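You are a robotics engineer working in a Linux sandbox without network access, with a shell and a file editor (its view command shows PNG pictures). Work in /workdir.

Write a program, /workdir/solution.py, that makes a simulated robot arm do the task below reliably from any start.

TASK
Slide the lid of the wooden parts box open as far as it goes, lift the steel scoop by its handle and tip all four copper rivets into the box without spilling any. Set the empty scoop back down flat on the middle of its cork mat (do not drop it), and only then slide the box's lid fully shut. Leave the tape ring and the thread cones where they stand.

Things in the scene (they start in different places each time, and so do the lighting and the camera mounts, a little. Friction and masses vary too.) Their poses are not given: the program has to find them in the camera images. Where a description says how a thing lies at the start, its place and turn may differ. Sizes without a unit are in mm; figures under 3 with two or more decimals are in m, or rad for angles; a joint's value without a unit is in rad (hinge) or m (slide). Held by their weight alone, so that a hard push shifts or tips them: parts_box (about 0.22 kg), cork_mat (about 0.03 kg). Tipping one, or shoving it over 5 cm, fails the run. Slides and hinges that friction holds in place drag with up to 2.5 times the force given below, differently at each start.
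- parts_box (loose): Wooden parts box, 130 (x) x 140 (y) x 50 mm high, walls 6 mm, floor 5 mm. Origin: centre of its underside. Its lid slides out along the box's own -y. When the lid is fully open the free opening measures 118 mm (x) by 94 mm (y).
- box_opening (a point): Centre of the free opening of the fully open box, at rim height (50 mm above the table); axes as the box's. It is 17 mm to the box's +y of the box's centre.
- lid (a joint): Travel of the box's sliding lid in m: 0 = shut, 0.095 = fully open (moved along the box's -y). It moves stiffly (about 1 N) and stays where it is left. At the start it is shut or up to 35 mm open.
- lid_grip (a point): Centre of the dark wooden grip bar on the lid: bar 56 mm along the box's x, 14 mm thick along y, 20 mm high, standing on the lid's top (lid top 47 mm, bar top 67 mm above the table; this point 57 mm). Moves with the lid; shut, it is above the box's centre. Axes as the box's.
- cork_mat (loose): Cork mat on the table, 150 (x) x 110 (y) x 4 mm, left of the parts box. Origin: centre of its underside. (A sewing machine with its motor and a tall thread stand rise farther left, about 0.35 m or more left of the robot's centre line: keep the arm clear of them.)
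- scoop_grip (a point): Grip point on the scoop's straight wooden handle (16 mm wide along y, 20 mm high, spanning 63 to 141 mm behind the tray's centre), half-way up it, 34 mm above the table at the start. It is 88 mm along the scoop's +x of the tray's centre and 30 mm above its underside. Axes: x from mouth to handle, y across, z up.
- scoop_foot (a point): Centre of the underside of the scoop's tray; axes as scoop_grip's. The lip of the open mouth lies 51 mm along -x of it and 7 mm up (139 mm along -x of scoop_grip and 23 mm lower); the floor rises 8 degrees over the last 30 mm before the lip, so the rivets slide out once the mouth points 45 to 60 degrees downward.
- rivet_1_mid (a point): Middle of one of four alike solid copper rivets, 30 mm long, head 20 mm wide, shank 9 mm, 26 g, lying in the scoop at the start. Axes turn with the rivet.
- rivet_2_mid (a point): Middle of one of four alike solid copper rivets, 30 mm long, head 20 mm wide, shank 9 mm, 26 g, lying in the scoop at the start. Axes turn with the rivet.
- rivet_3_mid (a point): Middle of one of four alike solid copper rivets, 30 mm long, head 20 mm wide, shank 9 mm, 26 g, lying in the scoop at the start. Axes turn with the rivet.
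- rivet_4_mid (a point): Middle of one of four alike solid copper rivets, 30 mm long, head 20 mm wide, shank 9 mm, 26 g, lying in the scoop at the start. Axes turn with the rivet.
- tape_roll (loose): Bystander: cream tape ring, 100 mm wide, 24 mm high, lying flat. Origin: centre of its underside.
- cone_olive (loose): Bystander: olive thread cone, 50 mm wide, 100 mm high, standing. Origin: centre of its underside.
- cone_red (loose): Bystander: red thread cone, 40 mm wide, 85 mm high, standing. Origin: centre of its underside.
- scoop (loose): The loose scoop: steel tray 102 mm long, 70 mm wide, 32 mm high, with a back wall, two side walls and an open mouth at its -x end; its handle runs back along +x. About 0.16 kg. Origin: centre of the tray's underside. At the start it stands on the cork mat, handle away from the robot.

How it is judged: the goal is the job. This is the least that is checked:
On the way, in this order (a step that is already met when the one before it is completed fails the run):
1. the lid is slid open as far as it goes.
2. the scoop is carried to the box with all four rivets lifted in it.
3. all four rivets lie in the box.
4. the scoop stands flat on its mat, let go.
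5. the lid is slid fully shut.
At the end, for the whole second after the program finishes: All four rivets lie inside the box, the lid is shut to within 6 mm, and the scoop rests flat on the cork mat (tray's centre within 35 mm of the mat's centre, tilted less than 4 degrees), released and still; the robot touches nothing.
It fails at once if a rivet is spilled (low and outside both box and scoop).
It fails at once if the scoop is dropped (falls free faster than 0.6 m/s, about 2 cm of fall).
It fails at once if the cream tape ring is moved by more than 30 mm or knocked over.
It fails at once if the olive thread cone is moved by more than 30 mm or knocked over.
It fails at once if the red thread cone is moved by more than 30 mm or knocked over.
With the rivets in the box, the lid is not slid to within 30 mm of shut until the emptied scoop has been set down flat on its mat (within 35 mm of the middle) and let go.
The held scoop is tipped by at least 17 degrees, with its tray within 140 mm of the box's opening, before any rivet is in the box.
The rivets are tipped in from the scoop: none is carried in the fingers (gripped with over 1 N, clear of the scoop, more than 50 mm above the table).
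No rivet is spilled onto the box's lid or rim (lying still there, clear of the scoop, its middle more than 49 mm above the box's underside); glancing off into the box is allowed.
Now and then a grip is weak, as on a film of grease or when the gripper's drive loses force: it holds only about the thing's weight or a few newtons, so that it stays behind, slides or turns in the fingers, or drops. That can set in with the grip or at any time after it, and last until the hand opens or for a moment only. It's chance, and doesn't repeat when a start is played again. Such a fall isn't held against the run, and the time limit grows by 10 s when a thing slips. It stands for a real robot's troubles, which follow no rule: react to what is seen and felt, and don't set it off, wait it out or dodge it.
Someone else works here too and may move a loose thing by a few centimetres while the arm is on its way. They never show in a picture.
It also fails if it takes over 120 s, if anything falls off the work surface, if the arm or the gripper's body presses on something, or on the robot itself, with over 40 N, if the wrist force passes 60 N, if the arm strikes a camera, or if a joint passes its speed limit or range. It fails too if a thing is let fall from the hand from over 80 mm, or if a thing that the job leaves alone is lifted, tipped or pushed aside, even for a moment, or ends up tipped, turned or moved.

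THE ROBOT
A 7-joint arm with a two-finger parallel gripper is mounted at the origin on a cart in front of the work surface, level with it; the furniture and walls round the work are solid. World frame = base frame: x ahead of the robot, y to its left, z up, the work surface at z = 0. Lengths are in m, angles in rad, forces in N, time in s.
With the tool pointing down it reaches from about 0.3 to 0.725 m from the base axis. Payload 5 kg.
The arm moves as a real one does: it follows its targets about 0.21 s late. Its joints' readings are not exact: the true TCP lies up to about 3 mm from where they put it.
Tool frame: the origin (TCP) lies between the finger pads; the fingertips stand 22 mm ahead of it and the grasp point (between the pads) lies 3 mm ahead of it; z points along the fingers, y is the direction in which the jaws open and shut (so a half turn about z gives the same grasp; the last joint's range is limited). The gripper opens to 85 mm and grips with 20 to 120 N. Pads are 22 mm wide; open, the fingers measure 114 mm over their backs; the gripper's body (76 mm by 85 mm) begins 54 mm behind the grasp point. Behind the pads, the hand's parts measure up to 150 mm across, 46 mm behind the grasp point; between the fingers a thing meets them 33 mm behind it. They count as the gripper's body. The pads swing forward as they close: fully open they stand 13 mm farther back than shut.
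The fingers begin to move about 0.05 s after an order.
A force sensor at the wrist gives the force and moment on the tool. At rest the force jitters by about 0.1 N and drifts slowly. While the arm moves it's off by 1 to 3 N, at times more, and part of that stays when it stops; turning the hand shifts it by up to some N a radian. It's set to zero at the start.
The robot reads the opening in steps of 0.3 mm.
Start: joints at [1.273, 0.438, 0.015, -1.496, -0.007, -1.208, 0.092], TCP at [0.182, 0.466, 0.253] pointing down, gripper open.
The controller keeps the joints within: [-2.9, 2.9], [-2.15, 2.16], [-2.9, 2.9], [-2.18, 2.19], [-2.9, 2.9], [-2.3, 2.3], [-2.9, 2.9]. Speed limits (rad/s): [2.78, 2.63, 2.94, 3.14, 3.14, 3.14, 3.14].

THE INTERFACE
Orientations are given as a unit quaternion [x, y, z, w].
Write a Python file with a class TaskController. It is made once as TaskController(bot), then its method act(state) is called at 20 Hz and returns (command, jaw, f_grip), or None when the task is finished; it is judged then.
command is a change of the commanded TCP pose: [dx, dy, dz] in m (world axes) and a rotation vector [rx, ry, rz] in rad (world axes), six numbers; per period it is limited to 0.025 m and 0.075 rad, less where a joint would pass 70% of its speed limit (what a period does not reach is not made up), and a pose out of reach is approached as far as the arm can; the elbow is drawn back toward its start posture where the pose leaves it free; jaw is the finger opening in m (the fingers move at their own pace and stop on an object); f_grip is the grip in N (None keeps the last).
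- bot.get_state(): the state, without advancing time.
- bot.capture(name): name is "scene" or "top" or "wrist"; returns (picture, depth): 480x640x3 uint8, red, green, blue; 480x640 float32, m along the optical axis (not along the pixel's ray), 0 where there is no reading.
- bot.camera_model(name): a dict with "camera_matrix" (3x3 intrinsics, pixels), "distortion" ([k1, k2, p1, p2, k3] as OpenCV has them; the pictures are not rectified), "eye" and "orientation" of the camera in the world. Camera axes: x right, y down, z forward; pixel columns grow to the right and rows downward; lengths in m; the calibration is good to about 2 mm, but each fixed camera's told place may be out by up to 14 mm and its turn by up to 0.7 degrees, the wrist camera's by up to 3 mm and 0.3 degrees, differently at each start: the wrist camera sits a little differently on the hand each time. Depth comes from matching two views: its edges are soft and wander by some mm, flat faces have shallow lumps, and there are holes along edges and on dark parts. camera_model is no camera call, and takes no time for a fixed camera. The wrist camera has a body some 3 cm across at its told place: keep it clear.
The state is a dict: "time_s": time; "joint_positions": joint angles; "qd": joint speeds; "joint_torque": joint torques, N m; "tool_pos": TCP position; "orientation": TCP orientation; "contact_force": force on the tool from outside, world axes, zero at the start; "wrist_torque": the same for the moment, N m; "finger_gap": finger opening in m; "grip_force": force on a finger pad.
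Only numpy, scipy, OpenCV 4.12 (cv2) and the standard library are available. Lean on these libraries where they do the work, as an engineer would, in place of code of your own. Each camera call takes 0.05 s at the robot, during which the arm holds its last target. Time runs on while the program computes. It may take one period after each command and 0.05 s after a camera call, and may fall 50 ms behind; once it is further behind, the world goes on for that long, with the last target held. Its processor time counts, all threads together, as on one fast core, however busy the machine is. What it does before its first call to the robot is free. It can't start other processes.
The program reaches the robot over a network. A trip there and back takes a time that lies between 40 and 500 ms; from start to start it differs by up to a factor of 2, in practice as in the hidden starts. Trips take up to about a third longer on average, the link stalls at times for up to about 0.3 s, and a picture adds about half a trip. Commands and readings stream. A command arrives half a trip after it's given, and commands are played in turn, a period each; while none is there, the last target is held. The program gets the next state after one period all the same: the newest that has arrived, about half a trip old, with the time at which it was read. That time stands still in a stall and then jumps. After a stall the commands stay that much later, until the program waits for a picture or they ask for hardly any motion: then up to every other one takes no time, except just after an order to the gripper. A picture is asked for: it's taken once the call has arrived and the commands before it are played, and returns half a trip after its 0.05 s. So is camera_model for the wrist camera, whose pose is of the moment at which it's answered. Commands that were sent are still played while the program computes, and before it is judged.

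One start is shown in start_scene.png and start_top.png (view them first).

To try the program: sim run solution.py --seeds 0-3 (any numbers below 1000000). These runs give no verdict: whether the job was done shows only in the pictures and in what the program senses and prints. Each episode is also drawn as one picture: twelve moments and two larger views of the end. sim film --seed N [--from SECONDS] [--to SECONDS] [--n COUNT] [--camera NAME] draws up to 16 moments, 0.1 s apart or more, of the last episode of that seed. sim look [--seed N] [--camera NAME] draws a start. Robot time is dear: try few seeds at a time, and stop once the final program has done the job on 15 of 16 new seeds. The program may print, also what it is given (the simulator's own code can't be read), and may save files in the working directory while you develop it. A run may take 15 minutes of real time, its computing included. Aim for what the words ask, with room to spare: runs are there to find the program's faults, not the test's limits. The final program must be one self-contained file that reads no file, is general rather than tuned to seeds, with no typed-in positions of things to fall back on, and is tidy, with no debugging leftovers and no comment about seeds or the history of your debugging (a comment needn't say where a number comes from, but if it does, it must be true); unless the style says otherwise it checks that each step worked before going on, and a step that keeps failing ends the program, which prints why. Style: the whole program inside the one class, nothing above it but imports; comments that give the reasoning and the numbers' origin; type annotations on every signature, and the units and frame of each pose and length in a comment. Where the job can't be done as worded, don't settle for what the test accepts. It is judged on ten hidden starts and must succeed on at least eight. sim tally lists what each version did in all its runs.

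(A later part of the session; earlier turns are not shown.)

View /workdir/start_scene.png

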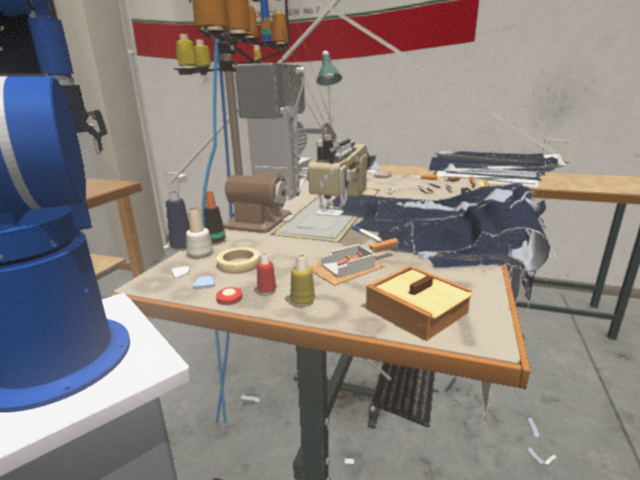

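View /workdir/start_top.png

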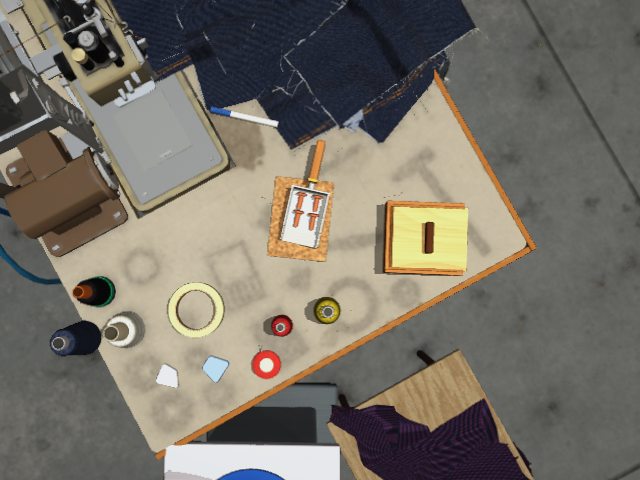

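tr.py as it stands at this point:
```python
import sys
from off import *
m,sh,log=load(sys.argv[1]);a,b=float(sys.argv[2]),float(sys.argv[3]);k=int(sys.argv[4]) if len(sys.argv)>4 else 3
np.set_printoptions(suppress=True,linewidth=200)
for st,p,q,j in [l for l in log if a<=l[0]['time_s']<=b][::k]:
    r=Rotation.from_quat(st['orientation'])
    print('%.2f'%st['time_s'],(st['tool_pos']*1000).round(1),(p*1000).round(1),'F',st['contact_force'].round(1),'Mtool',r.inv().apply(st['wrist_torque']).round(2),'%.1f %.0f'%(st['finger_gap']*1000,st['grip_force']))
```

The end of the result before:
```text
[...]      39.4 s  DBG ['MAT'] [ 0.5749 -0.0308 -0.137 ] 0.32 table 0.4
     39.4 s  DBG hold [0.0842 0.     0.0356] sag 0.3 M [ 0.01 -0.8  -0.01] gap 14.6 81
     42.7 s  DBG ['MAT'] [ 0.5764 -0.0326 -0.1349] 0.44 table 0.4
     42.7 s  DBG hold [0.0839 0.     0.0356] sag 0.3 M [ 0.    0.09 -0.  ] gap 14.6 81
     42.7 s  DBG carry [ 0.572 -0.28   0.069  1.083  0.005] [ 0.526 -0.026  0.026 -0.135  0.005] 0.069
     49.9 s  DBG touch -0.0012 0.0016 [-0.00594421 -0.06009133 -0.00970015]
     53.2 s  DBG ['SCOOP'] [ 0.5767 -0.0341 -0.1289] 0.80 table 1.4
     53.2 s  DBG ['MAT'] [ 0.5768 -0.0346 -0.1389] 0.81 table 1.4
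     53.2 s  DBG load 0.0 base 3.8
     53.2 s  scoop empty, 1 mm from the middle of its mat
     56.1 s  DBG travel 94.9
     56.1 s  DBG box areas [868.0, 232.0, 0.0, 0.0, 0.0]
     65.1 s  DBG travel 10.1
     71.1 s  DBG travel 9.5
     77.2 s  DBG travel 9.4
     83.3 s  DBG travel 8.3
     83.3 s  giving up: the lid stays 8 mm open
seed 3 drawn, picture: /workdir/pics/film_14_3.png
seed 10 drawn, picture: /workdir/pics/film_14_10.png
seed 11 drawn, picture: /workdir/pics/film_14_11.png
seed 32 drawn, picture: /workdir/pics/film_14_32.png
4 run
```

```bash
cd /workdir; python3 tr.py d/r_1799226005558.pk 58.3 63 3; echo; python3 tr.py d/r_1799226005558.pk 66.6 69.5 2; echo;  python3 tr.py d/r_1799226006381.pk 56 61 3; echo; python3 tr.py d/r_1799226005717.pk 26.4 30 3; echo;python3 tr.py d/r_1799226005717.pk 58 62 3; grep BODY out.txt
```

```text
58.34 [ 524.5 -426.3   86.9] [ 525.3 -423.    85.5] F [-1.4  2.2  0. ] Mtool [-0.01  0.   -0.03] 85.0 0
58.48 [ 524.5 -426.3   86.9] [ 527.  -417.9   84.6] F [-1.5  2.2 -0.1] Mtool [-0.01 -0.01 -0.03] 85.0 0
58.61 [ 524.5 -426.3   86.9] [ 528.7 -412.8   83.7] F [-1.5  2.1 -0. ] Mtool [-0.01 -0.01 -0.03] 85.0 0
58.78 [ 524.5 -426.3   86.9] [ 530.2 -407.8   83.3] F [-1.3  2.   0. ] Mtool [-0.01  0.02 -0.03] 74.1 0
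58.94 [ 523.1 -421.6   83.6] [ 531.6 -402.8   82.9] F [-2.2  1.8 -0.2] Mtool [-0.01 -0.   -0.03] 60.6 0
59.09 [ 526.3 -413.8   80.5] [ 533.1 -397.7   82.5] F [-1.6  1.5  0.1] Mtool [-0.    0.01 -0.01] 47.3 0
59.25 [ 530.8 -407.6   82.5] [ 534.6 -392.7   82.1] F [-2.1  2.6  0.6] Mtool [ 0.01  0.02 -0.01] 37.4 0
59.39 [ 532.2 -404.2   83.7] [ 536.1 -387.7   81.7] F [-1.7  1.9  0.2] Mtool [-0.01  0.01 -0.02] 25.2 0
59.53 [ 532.1 -401.4   83.3] [ 537.6 -382.6   81.3] F [-2.2 -0.7  3.8] Mtool [-0.4   0.03 -0.01] 13.8 4
59.70 [ 533.9 -396.2   83.3] [ 539.  -377.6   80.9] F [-2.3 -0.5  7.4] Mtool [-0.44 -0.01 -0.02] 13.8 7
59.85 [ 535.5 -391.2   83.2] [ 540.5 -372.5   80.5] F [-3.3 -0.3 10.2] Mtool [-0.47 -0.14 -0.03] 13.8 7
60.00 [ 536.9 -386.5   83.2] [ 542.  -367.5   80.1] F [-4.1 -0.4 14. ] Mtool [-0.46 -0.3  -0.03] 13.8 8
60.14 [ 538.2 -382.    83.1] [ 543.5 -362.5   79.7] F [-4.6  0.3 17.1] Mtool [-0.5  -0.46 -0.03] 13.8 8
60.27 [ 539.6 -377.6   83. ] [ 545.  -357.4   79.3] F [-4.3  0.7 17.5] Mtool [-0.48 -0.47 -0.03] 13.8 9
60.44 [ 541.3 -372.    82.5] [ 546.5 -352.4   78.9] F [-4.9  0.3 19.2] Mtool [-0.49 -0.42 -0.03] 13.8 9
60.59 [ 542.9 -367.    82.2] [ 547.9 -347.4   78.5] F [-4.   0.6 18.6] Mtool [-0.49 -0.38 -0.03] 13.8 9
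60.73 [ 544.2 -362.6   81.9] [ 549.4 -342.3   78.1] F [-4.   0.5 18.7] Mtool [-0.48 -0.34 -0.03] 13.8 9
60.90 [ 546.  -356.7   81.5] [ 550.9 -337.3   77.7] F [-4.  -0.2 20.2] Mtool [-0.47 -0.35 -0.02] 13.8 10
61.05 [ 547.6 -351.7   81.1] [ 552.4 -332.3   77.3] F [-3.6  0.  20. ] Mtool [-0.48 -0.25 -0.04] 13.8 10
61.20 [ 549.1 -346.7   80.8] [ 553.9 -327.2   76.9] F [-4.4 -0.4 21.1] Mtool [-0.48 -0.35 -0.03] 13.8 10
61.34 [ 550.6 -342.    80.4] [ 555.3 -322.2   76.5] F [-3.6 -0.3 19.7] Mtool [-0.5  -0.2  -0.04] 13.8 10
61.50 [ 552.2 -336.6   79.9] [ 556.8 -317.1   76.1] F [-3.3  0.1 20.4] Mtool [-0.48 -0.19 -0.04] 13.8 11
61.63 [ 553.6 -332.1   79.6] [ 558.3 -312.1   75.7] F [-3.6  0.  20.8] Mtool [-0.48 -0.19 -0.04] 13.8 11
61.78 [ 555.  -327.2   79.4] [ 558.6 -311.2   75.6] F [-5.2  0.1 24.1] Mtool [-0.49 -0.37 -0.04] 13.8 11
61.95 [ 556.7 -321.6   78.9] [ 558.6 -311.2   75.6] F [-3.1 -0.5 21.5] Mtool [-0.48 -0.15 -0.03] 13.8 11
62.10 [ 558.3 -316.5   78.5] [ 558.6 -311.2   75.6] F [-4.2 -0.  24.7] Mtool [-0.47 -0.24 -0.04] 13.8 12
62.25 [ 559.3 -313.1   78.5] [ 558.6 -311.2   75.6] F [-4.2  0.2 24.7] Mtool [-0.44 -0.35 -0.01] 13.8 12
62.38 [ 559.5 -312.4   78.5] [ 558.6 -311.2   75.6] F [-4.5  0.4 25.6] Mtool [-0.44 -0.4  -0.04] 13.8 12
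62.55 [ 559.5 -312.3   78.4] [ 558.6 -311.2   75.6] F [-4.2  0.6 25.3] Mtool [-0.42 -0.33 -0.03] 13.8 12
62.67 [ 559.5 -312.3   78.4] [ 558.6 -311.2   75.6] F [-4.1  0.5 25.4] Mtool [-0.42 -0.32 -0.04] 13.8 12
62.83 [ 558.6 -311.2   77.3] [ 558.6 -311.2   75.6] F [-1.6  2.1 -0. ] Mtool [ 0.   -0.01 -0.02] 33.3 0
62.95 [ 558.6 -311.2   77.3] [ 558.6 -311.2   81.7] F [-1.4  1.9  0.1] Mtool [-0.02  0.01 -0.02] 50.7 0

67.03 [ 551.8 -333.7   87.6] [ 552.3 -330.4   85.7] F [-1.6  2.   0.3] Mtool [-0.    0.   -0.03] 85.0 0
67.15 [ 551.3 -333.8   86.7] [ 553.4 -327.    85.2] F [-1.7  1.9  0.2] Mtool [-0.01  0.01 -0.02] 85.0 0
67.24 [ 551.1 -333.7   86.4] [ 554.5 -323.6   84.7] F [-1.7  1.9  0.3] Mtool [-0.   -0.   -0.01] 85.0 0
67.33 [ 551.1 -333.7   86.4] [ 555.6 -320.1   84.2] F [-1.6  1.9  0.3] Mtool [-0.01  0.   -0.03] 85.0 0
67.40 [ 551.1 -333.7   86.4] [ 556.6 -316.8   83.8] F [-1.6  2.   0.2] Mtool [-0.01  0.01 -0.02] 81.9 0
67.54 [ 551.2 -333.5   86.4] [ 557.6 -313.4   83.3] F [-1.8  1.4  0.1] Mtool [-0.02  0.01 -0.02] 71.8 0
67.65 [ 552.4 -330.7   86.1] [ 558.6 -310.1   82.9] F [-1.3  1.8  0.8] Mtool [-0.02  0.04 -0.02] 61.9 0
67.73 [ 552.7 -325.9   84.6] [ 559.6 -306.7   82.4] F [-1.9  1.3  0.1] Mtool [-0.    0.   -0.03] 55.1 0
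67.84 [ 554.6 -320.2   82.5] [ 560.6 -303.4   82. ] F [-1.7  1.1  0.5] Mtool [-0.   -0.   -0.01] 45.5 0
67.93 [ 556.  -316.2   81.3] [ 561.6 -300.    81.5] F [-0.7  2.1 -0.3] Mtool [-0.    0.01 -0.02] 38.2 0
68.05 [ 557.8 -311.7   80.8] [ 561.6 -299.9   81.5] F [-1.2  2.3  0.1] Mtool [ 0.01  0.   -0.02] 27.8 0
68.13 [ 558.8 -309.6   81.7] [ 561.6 -299.9   81.5] F [-1.4  2.1  0.3] Mtool [-0.01 -0.   -0.02] 20.8 0
68.24 [ 559.4 -307.6   82.6] [ 561.6 -299.9   81.5] F [-1.9  1.8 -2.5] Mtool [-0.03 -0.01 -0.  ] 13.8 6
68.35 [ 560.2 -304.3   82.5] [ 561.6 -299.9   81.5] F [-2.   0.9  3. ] Mtool [-0.25 -0.03 -0.03] 13.8 7
68.40 [ 560.8 -303.    82.5] [ 561.6 -299.9   81.5] F [-2.   0.7  4.1] Mtool [-0.28 -0.04 -0.02] 13.8 7
68.53 [ 561.9 -300.3   82.5] [ 561.6 -299.9   81.5] F [-2.4  0.1  6.5] Mtool [-0.36 -0.04 -0.02] 13.8 7
68.65 [ 562.  -300.    82.5] [ 561.6 -299.9   81.5] F [-2.1  0.3  6.3] Mtool [-0.32 -0.01 -0.03] 13.8 8
68.75 [ 562.  -300.    82.5] [ 561.6 -299.9   81.5] F [-2.2  0.7  6.6] Mtool [-0.26 -0.04 -0.04] 13.8 8
68.85 [ 562.  -300.    82.5] [ 561.6 -299.9   81.5] F [-2.3  0.5  6.8] Mtool [-0.27 -0.04 -0.05] 13.8 8
68.94 [ 561.9 -299.9   82.4] [ 561.6 -299.9   81.5] F [-1.5  1.7  0.3] Mtool [-0.01  0.01 -0.02] 19.5 0
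69.05 [ 561.6 -299.8   82.2] [ 561.6 -299.9   81.5] F [-1.6  1.7  0.3] Mtool [-0.02 -0.01 -0.03] 35.6 0
69.15 [ 561.6 -299.8   82.2] [ 561.6 -299.9   84.2] F [-1.5  1.7  0.2] Mtool [-0.    0.01 -0.01] 50.7 0
69.23 [ 561.6 -299.7   82.2] [ 561.6 -299.9   90.8] F [-1.6  1.8  0.1] Mtool [-0.01  0.   -0.01] 62.9 0
69.31 [ 561.6 -299.8   82.2] [ 561.6 -299.9   97.4] F [-1.5  1.6  0.1] Mtool [-0.01  0.   -0.02] 73.3 0
69.44 [ 561.7 -299.4   82.1] [ 561.6 -299.9  100.2] F [-1.6  1.6  0.1] Mtool [-0.01 -0.   -0.02] 85.0 0

56.02 [ 590.4 -417.6   85.8] [ 590.6 -414.3   85. ] F [ 0.2 -1.4  0. ] Mtool [-0.01  0.01  0.  ] 85.0 0
56.19 [ 590.4 -417.6   85.9] [ 590.8 -408.7   84.1] F [ 0.2 -1.5 -0.1] Mtool [-0.03 -0.01  0.01] 85.0 0
56.33 [ 590.5 -417.6   85.9] [ 591.1 -403.    83.2] F [ 0.2 -1.5 -0.3] Mtool [-0.01 -0.01  0.01] 82.2 0
56.49 [ 588.7 -415.5   83.6] [ 590.9 -397.8   82.8] F [ 0.1 -2.  -0.2] Mtool [-0.05 -0.03  0.01] 68.9 0
56.63 [ 590.  -408.4   82.3] [ 590.6 -392.5   82.4] F [ 0.  -0.9 -0.4] Mtool [-0.    0.01 -0.  ] 57.5 0
56.79 [ 591.  -403.7   84.3] [ 590.4 -387.3   82. ] F [ 0.6 -1.8 -0.3] Mtool [-0.02 -0.    0.01] 43.4 0
56.93 [ 591.1 -398.4   83.7] [ 590.2 -382.1   81.6] F [ 0.3 -1.6 -0.5] Mtool [-0.03 -0.    0.01] 31.2 0
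57.08 [ 590.9 -393.    83. ] [ 590.  -376.8   81.2] F [ 0.3 -1.8 -0.4] Mtool [-0.03  0.    0.01] 20.0 0
57.23 [ 590.7 -389.    83. ] [ 589.8 -371.6   80.8] F [ 0.3 -2.7  2. ] Mtool [-0.26 -0.02  0.  ] 13.8 7
57.38 [ 590.6 -384.1   82.9] [ 589.6 -366.3   80.4] F [ 0.2 -3.9  6.4] Mtool [-0.47 -0.02  0.  ] 13.8 7
57.54 [ 590.3 -378.8   82.8] [ 589.3 -361.1   80. ] F [-0.2 -4.3  9.5] Mtool [-0.48 -0.14  0.01] 13.8 7
57.67 [ 590.1 -374.4   82.8] [ 589.1 -355.8   79.6] F [-0.6 -4.6 11.9] Mtool [-0.49 -0.25  0.01] 13.8 8
57.83 [ 589.9 -369.4   82.7] [ 588.9 -350.6   79.2] F [-1.8 -4.5 15.7] Mtool [-0.51 -0.38 -0.  ] 13.8 9
57.99 [ 589.7 -363.9   82.7] [ 588.7 -345.3   78.8] F [-1.9 -4.  19.1] Mtool [-0.52 -0.53  0.  ] 13.8 9
58.12 [ 589.5 -359.3   82.5] [ 588.5 -340.1   78.4] F [-2.4 -3.9 20. ] Mtool [-0.5  -0.45 -0.01] 13.8 9
58.28 [ 589.4 -353.8   82.1] [ 588.3 -334.8   78. ] F [-2.2 -4.1 19.8] Mtool [-0.49 -0.45 -0.  ] 13.8 10
58.43 [ 589.2 -348.5   81.7] [ 588.  -329.6   77.6] F [-1.9 -3.9 21.1] Mtool [-0.5  -0.45 -0.01] 13.8 10
58.55 [ 589.1 -344.5   81.4] [ 587.8 -324.4   77.2] F [-1.9 -4.3 20.1] Mtool [-0.52 -0.43 -0.01] 13.8 10
58.74 [ 588.9 -337.8   81. ] [ 587.6 -319.1   76.8] F [-1.8 -4.3 19.8] Mtool [-0.52 -0.36 -0.01] 13.8 10
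58.88 [ 588.8 -333.2   80.8] [ 587.4 -313.9   76.4] F [-2.6 -4.1 21.9] Mtool [-0.5  -0.5  -0.01] 13.8 10
59.00 [ 588.7 -329.7   80.5] [ 587.2 -308.6   76. ] F [-1.2 -4.4 20.3] Mtool [-0.52 -0.33 -0.03] 13.8 10
59.19 [ 588.5 -323.1   79.8] [ 587.  -303.4   75.6] F [-1.1 -4.2 20.6] Mtool [-0.5  -0.28 -0.01] 13.8 11
59.34 [ 588.3 -318.    79.5] [ 586.7 -298.1   75.2] F [-1.6 -4.2 23.1] Mtool [-0.51 -0.36 -0.02] 13.8 11
59.45 [ 588.1 -314.3   79.4] [ 586.7 -296.7   75.1] F [-1.7 -4.3 21.3] Mtool [-0.51 -0.34 -0.03] 13.8 11
59.64 [ 587.9 -307.6   78.9] [ 586.7 -296.7   75.1] F [-1.7 -4.1 25.9] Mtool [-0.5  -0.4  -0.03] 13.8 12
59.78 [ 587.8 -302.6   78.5] [ 586.7 -296.7   75.1] F [-1.5 -3.6 25.6] Mtool [-0.48 -0.32 -0.03] 13.8 12
59.93 [ 587.6 -299.1   78.5] [ 586.7 -296.7   75.1] F [-2.3 -3.7 24.1] Mtool [-0.48 -0.43 -0.  ] 13.8 12
60.09 [ 587.6 -298.4   78.5] [ 586.7 -296.7   75.1] F [-2.4 -3.9 26.6] Mtool [-0.44 -0.49 -0.03] 13.8 12
60.23 [ 587.6 -298.4   78.4] [ 586.7 -296.7   75.1] F [-2.  -3.8 26. ] Mtool [-0.43 -0.42 -0.05] 13.8 12
60.38 [ 587.6 -298.3   78.4] [ 586.7 -296.7   75.1] F [-2.1 -4.  22.5] Mtool [-0.48 -0.45 -0.04] 13.8 11
60.52 [ 587.6 -298.2   78.4] [ 586.7 -296.7   75.1] F [-1.3 -4.3 18.9] Mtool [-0.5  -0.33 -0.03] 13.8 10
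60.68 [ 587.6 -298.1   78.3] [ 586.7 -296.7   75.1] F [-2.7 -4.1 18.2] Mtool [-0.47 -0.57 -0.03] 13.8 9
60.83 [ 587.6 -298.    78.3] [ 586.7 -296.7   75.1] F [-2.6 -4.1 15.7] Mtool [-0.5  -0.56 -0.03] 13.8 8
60.98 [ 587.6 -297.9   78.3] [ 586.7 -296.7   75.1] F [-3.  -4.1 15.1] Mtool [-0.49 -0.67 -0.03] 13.8 8

26.48 [548.7 160.9  71.2] [548.6 160.6  68.6] F [-1.5  1.2  0.2] Mtool [-0.01 -0.01 -0.02] 85.0 0
26.64 [548.6 160.8  70.7] [549.  160.8  60.1] F [-1.4  1.2  0.3] Mtool [-0.01  0.01 -0.03] 85.0 0
26.79 [548.6 160.8  70.7] [549.5 161.1  48.7] F [-1.4  1.3  0.2] Mtool [-0.01  0.01 -0.02] 76.2 0
26.93 [549.4 161.2  69.8] [549.8 161.3  40.2] F [-1.4  1.2  0.2] Mtool [ 0.    0.01 -0.03] 60.3 0
27.09 [551.  161.7  63.1] [549.9 161.3  38.4] F [-1.3  0.9  0.2] Mtool [-0.01  0.   -0.02] 60.1 0
27.20 [552.  162.2  55.8] [549.9 161.3  38.4] F [-1.4  1.3  0.6] Mtool [-0.01  0.   -0.03] 60.1 0
27.35 [551.3 162.   45.3] [549.9 161.3  38.4] F [-1.3  1.4 -0. ] Mtool [-0.01  0.01 -0.02] 60.1 0
27.54 [550.1 161.6  39.3] [549.9 161.3  38.4] F [-1.4  1.2  0. ] Mtool [-0.01  0.   -0.01] 60.1 0
27.54 [550.1 161.6  39.3] [549.9 161.3  38.4] F [-1.4  1.2  0. ] Mtool [-0.01  0.   -0.01] 60.1 0
27.84 [550.4 161.7  39.1] [549.9 161.3  38.4] F [-1.5  1.   0.2] Mtool [ 0.    0.   -0.01] 60.1 0
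27.99 [550.3 161.7  39.1] [549.9 161.3  38.4] F [-1.4  1.   0.3] Mtool [-0.   -0.01 -0.02] 60.1 0
28.13 [550.3 161.7  39.1] [549.9 161.3  38.4] F [-1.4  1.   0.2] Mtool [-0.02  0.   -0.02] 41.9 0
28.28 [550.3 161.7  39.1] [549.9 161.3  38.4] F [-1.4  1.1  0. ] Mtool [-0.01  0.01 -0.01] 19.2 0
28.43 [550.3 161.7  39.1] [549.9 161.3  38.4] F [-0.9  0.2  7.2] Mtool [-0.32 -0.08 -0.08] 14.6 78
28.56 [550.3 161.7  39.1] [549.9 161.3  42.2] F [-0.1  0.2  3.4] Mtool [-0.35  0.19 -0.1 ] 14.6 78
28.74 [550.3 161.7  39.1] [549.9 161.3  50.9] F [-0.5 -0.   2.2] Mtool [-0.35  0.14 -0.08] 14.8 62
28.75 [550.3 161.7  39.1] [549.9 161.3  58.6] F [-0.6  0.1  2. ] Mtool [-0.36  0.14 -0.07] 14.8 61
29.01 [550.3 161.7  39.1] [549.9 161.3  60.4] F [-0.6  0.   1.8] Mtool [-0.34  0.13 -0.08] 15.1 58
29.19 [548.9 161.4  39.2] [549.9 161.3  60.4] F [-0.4  0.8  0.8] Mtool [-0.14  0.24 -0.05] 15.1 58
29.34 [547.3 161.1  43.5] [549.9 161.3  60.4] F [-2.1  0.9 -1.5] Mtool [-0.03 -0.02 -0.02] 15.1 57
29.48 [547.7 160.9  52.5] [549.9 161.3  60.4] F [-1.7  0.7 -2.6] Mtool [-0.02  0.13 -0.02] 14.6 81
29.64 [550.4 161.7  60.1] [549.9 161.3  60.4] F [-1.   0.9 -1.8] Mtool [ 0.01  0.16 -0.02] 14.6 81

58.02 [ 517.5 -262.    87. ] [ 515.2 -255.2   85.2] F [-1.4  1.   0. ] Mtool [-0.    0.   -0.02] 85.0 0
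58.17 [ 517.5 -262.    87. ] [ 514.1 -250.    84.3] F [-1.4  1.  -0. ] Mtool [-0.01 -0.   -0.01] 85.0 0
58.28 [ 517.5 -262.    87. ] [ 512.9 -244.9   83.7] F [-1.4  0.7 -0.3] Mtool [-0.   -0.01 -0.01] 79.3 0
58.48 [ 512.5 -258.    83.4] [ 511.6 -239.8   83.3] F [-1.4  0.6 -0.4] Mtool [-0.   -0.03 -0.03] 62.9 0
58.61 [ 512.6 -251.8   82.3] [ 510.3 -234.8   82.9] F [-0.9  1.  -0.8] Mtool [-0.    0.   -0.02] 51.5 0
58.77 [ 514.  -244.7   83.9] [ 509.  -229.7   82.5] F [-1.1  0.9 -0.4] Mtool [-0.01 -0.   -0.01] 36.7 0
58.91 [ 513.7 -239.2   83.7] [ 507.7 -224.6   82.1] F [-1.5  1.1 -0.3] Mtool [ 0.01  0.02 -0.01] 25.5 0
59.07 [ 511.4 -235.8   83.5] [ 506.4 -219.5   81.7] F [-0.6 -0.3  2.4] Mtool [-0.29  0.07 -0.  ] 13.8 5
59.23 [ 509.8 -231.4   83.4] [ 505.1 -214.4   81.3] F [-1.  -1.4  6.3] Mtool [-0.43 -0.02 -0.02] 13.8 7
59.37 [ 508.7 -226.9   83.4] [ 503.8 -209.3   80.9] F [-2.1 -1.9 10.8] Mtool [-0.43 -0.29 -0.02] 13.8 7
59.51 [ 507.6 -222.4   83.3] [ 502.6 -204.2   80.5] F [-2.5 -1.8 14.2] Mtool [-0.45 -0.36 -0.01] 13.8 8
59.66 [ 506.3 -217.6   83.2] [ 501.3 -199.1   80.1] F [-3.6 -2.1 19.5] Mtool [-0.45 -0.52 -0.01] 13.8 9
59.83 [ 505.1 -212.2   83. ] [ 500.  -194.    79.7] F [-3.4 -2.6 19.6] Mtool [-0.47 -0.5  -0.02] 13.8 9
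59.98 [ 503.8 -207.    82.5] [ 498.7 -189.    79.3] F [-3.4 -1.7 20.8] Mtool [-0.46 -0.42 -0.01] 13.8 9
60.12 [ 502.7 -202.2   82.2] [ 497.4 -183.9   78.9] F [-2.9 -2.2 19.7] Mtool [-0.49 -0.43 -0.02] 13.8 9
60.28 [ 501.4 -196.8   81.8] [ 496.1 -178.8   78.5] F [-3.1 -1.7 23.1] Mtool [-0.45 -0.45 -0.04] 13.8 10
60.42 [ 500.3 -192.3   81.5] [ 494.8 -173.7   78.1] F [-2.4 -1.3 21.5] Mtool [-0.46 -0.34 -0.03] 13.8 10
60.56 [ 499.1 -187.5   81.1] [ 493.5 -168.6   77.7] F [-2.6 -1.5 22.6] Mtool [-0.46 -0.33 -0.02] 13.8 10
60.73 [ 497.8 -181.8   80.7] [ 492.2 -163.5   77.3] F [-2.9 -1.8 24.4] Mtool [-0.46 -0.39 -0.04] 13.8 11
60.88 [ 496.5 -176.7   80.3] [ 490.9 -158.4   76.9] F [-2.5 -1.7 23.3] Mtool [-0.49 -0.3  -0.02] 13.8 11
61.02 [ 495.3 -171.7   80. ] [ 489.6 -153.3   76.5] F [-2. -2. 25.] Mtool [-0.45 -0.23 -0.03] 13.8 11
61.16 [ 494.2 -167.1   79.6] [ 488.3 -148.2   76.1] F [-2.9 -1.6 25.7] Mtool [-0.43 -0.26 -0.02] 13.8 11
61.33 [ 492.7 -161.1   79.1] [ 487.7 -145.6   75.9] F [-2.5 -1.9 23.4] Mtool [-0.46 -0.22 -0.05] 13.8 11
61.45 [ 491.7 -157.1   78.8] [ 487.7 -145.6   75.9] F [-1.8 -2.  22.7] Mtool [-0.44 -0.21 -0.03] 13.8 11
61.62 [ 490.2 -151.1   78.2] [ 487.7 -145.6   75.9] F [-1.7 -1.3 21.1] Mtool [-0.45 -0.12 -0.03] 13.8 10
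61.70 [ 489.6 -148.8   78. ] [ 487.7 -145.6   75.9] F [-1.3 -1.1 20.6] Mtool [-0.43 -0.08 -0.03] 13.8 10
61.93 [ 489.  -146.    77.8] [ 487.7 -145.6   75.9] F [-0.9 -1.1 17. ] Mtool [-0.41 -0.08 -0.03] 13.8 8
      6.1 s  DBG ['BODY'] [ 0.5852 -0.2958  0.0439] 0.53 table -0.6
     13.6 s  DBG ['BODY'] [ 0.5858 -0.3019  0.0472] 0.52 table 0.5
     21.1 s  DBG ['BODY'] [ 0.5862 -0.2997  0.0441] 0.52 table -0.2
     53.9 s  DBG ['BODY'] [ 0.5862 -0.3007  0.0413] 0.53 table -0.4
     63.5 s  DBG ['BODY'] [ 0.5864 -0.2895  0.0475] 0.53 table -0.1
     69.3 s  DBG ['BODY'] [ 0.5864 -0.286   0.0564] 0.54 table -0.1
      5.8 s  DBG ['BODY'] [ 0.547  -0.2334 -0.2063] 0.56 table 0.4
     12.8 s  DBG ['BODY'] [ 0.5492 -0.2361 -0.2044] 0.51 table 0.4
     20.3 s  DBG ['BODY'] [ 0.5503 -0.2332 -0.2066] 0.51 table -0.3
     54.4 s  DBG ['BODY'] [ 0.5511 -0.2337 -0.2101] 0.52 table -0.5
     62.9 s  DBG ['BODY'] [ 0.5519 -0.2299 -0.2009] 0.55 table -0.1
      5.2 s  DBG ['BODY'] [ 0.4845 -0.1479  0.2674] 0.61 table 1.3
     13.4 s  DBG ['BODY'] [ 0.487  -0.1514  0.2571] 0.53 table 0.6
     21.0 s  DBG ['BODY'] [ 0.4876 -0.1489  0.2533] 0.52 table 1.2
     55.6 s  DBG ['BODY'] [ 0.4877 -0.1487  0.2486] 0.53 table 0.4
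     64.6 s  DBG ['BODY'] [ 0.4852 -0.14    0.2444] 0.53 table 0.6
     70.4 s  DBG ['BODY'] [ 0.4844 -0.1368  0.2462] 0.54 table 0.6
      6.4 s  DBG ['BODY'] [ 0.5563 -0.307  -0.2833] 0.49 table 1.4
     13.2 s  DBG ['BODY'] [ 0.5556 -0.3161 -0.2866] 0.55 table 1.1
     21.1 s  DBG ['BODY'] [ 0.5575 -0.3139 -0.2896] 0.52 table 0.2
     56.1 s  DBG ['BODY'] [ 0.5574 -0.3143 -0.2861] 0.53 table 0.1
     65.1 s  DBG ['BODY'] [ 0.5614 -0.3033 -0.29  ] 0.53 table 0.2
     71.1 s  DBG ['BODY'] [ 0.5651 -0.2922 -0.2852] 0.53 table 0.2
     77.2 s  DBG ['BODY'] [ 0.5689 -0.2805 -0.2874] 0.52 table 0.2
     83.3 s  DBG ['BODY'] [ 0.5726 -0.2706 -0.2842] 0.53 table 0.2
```

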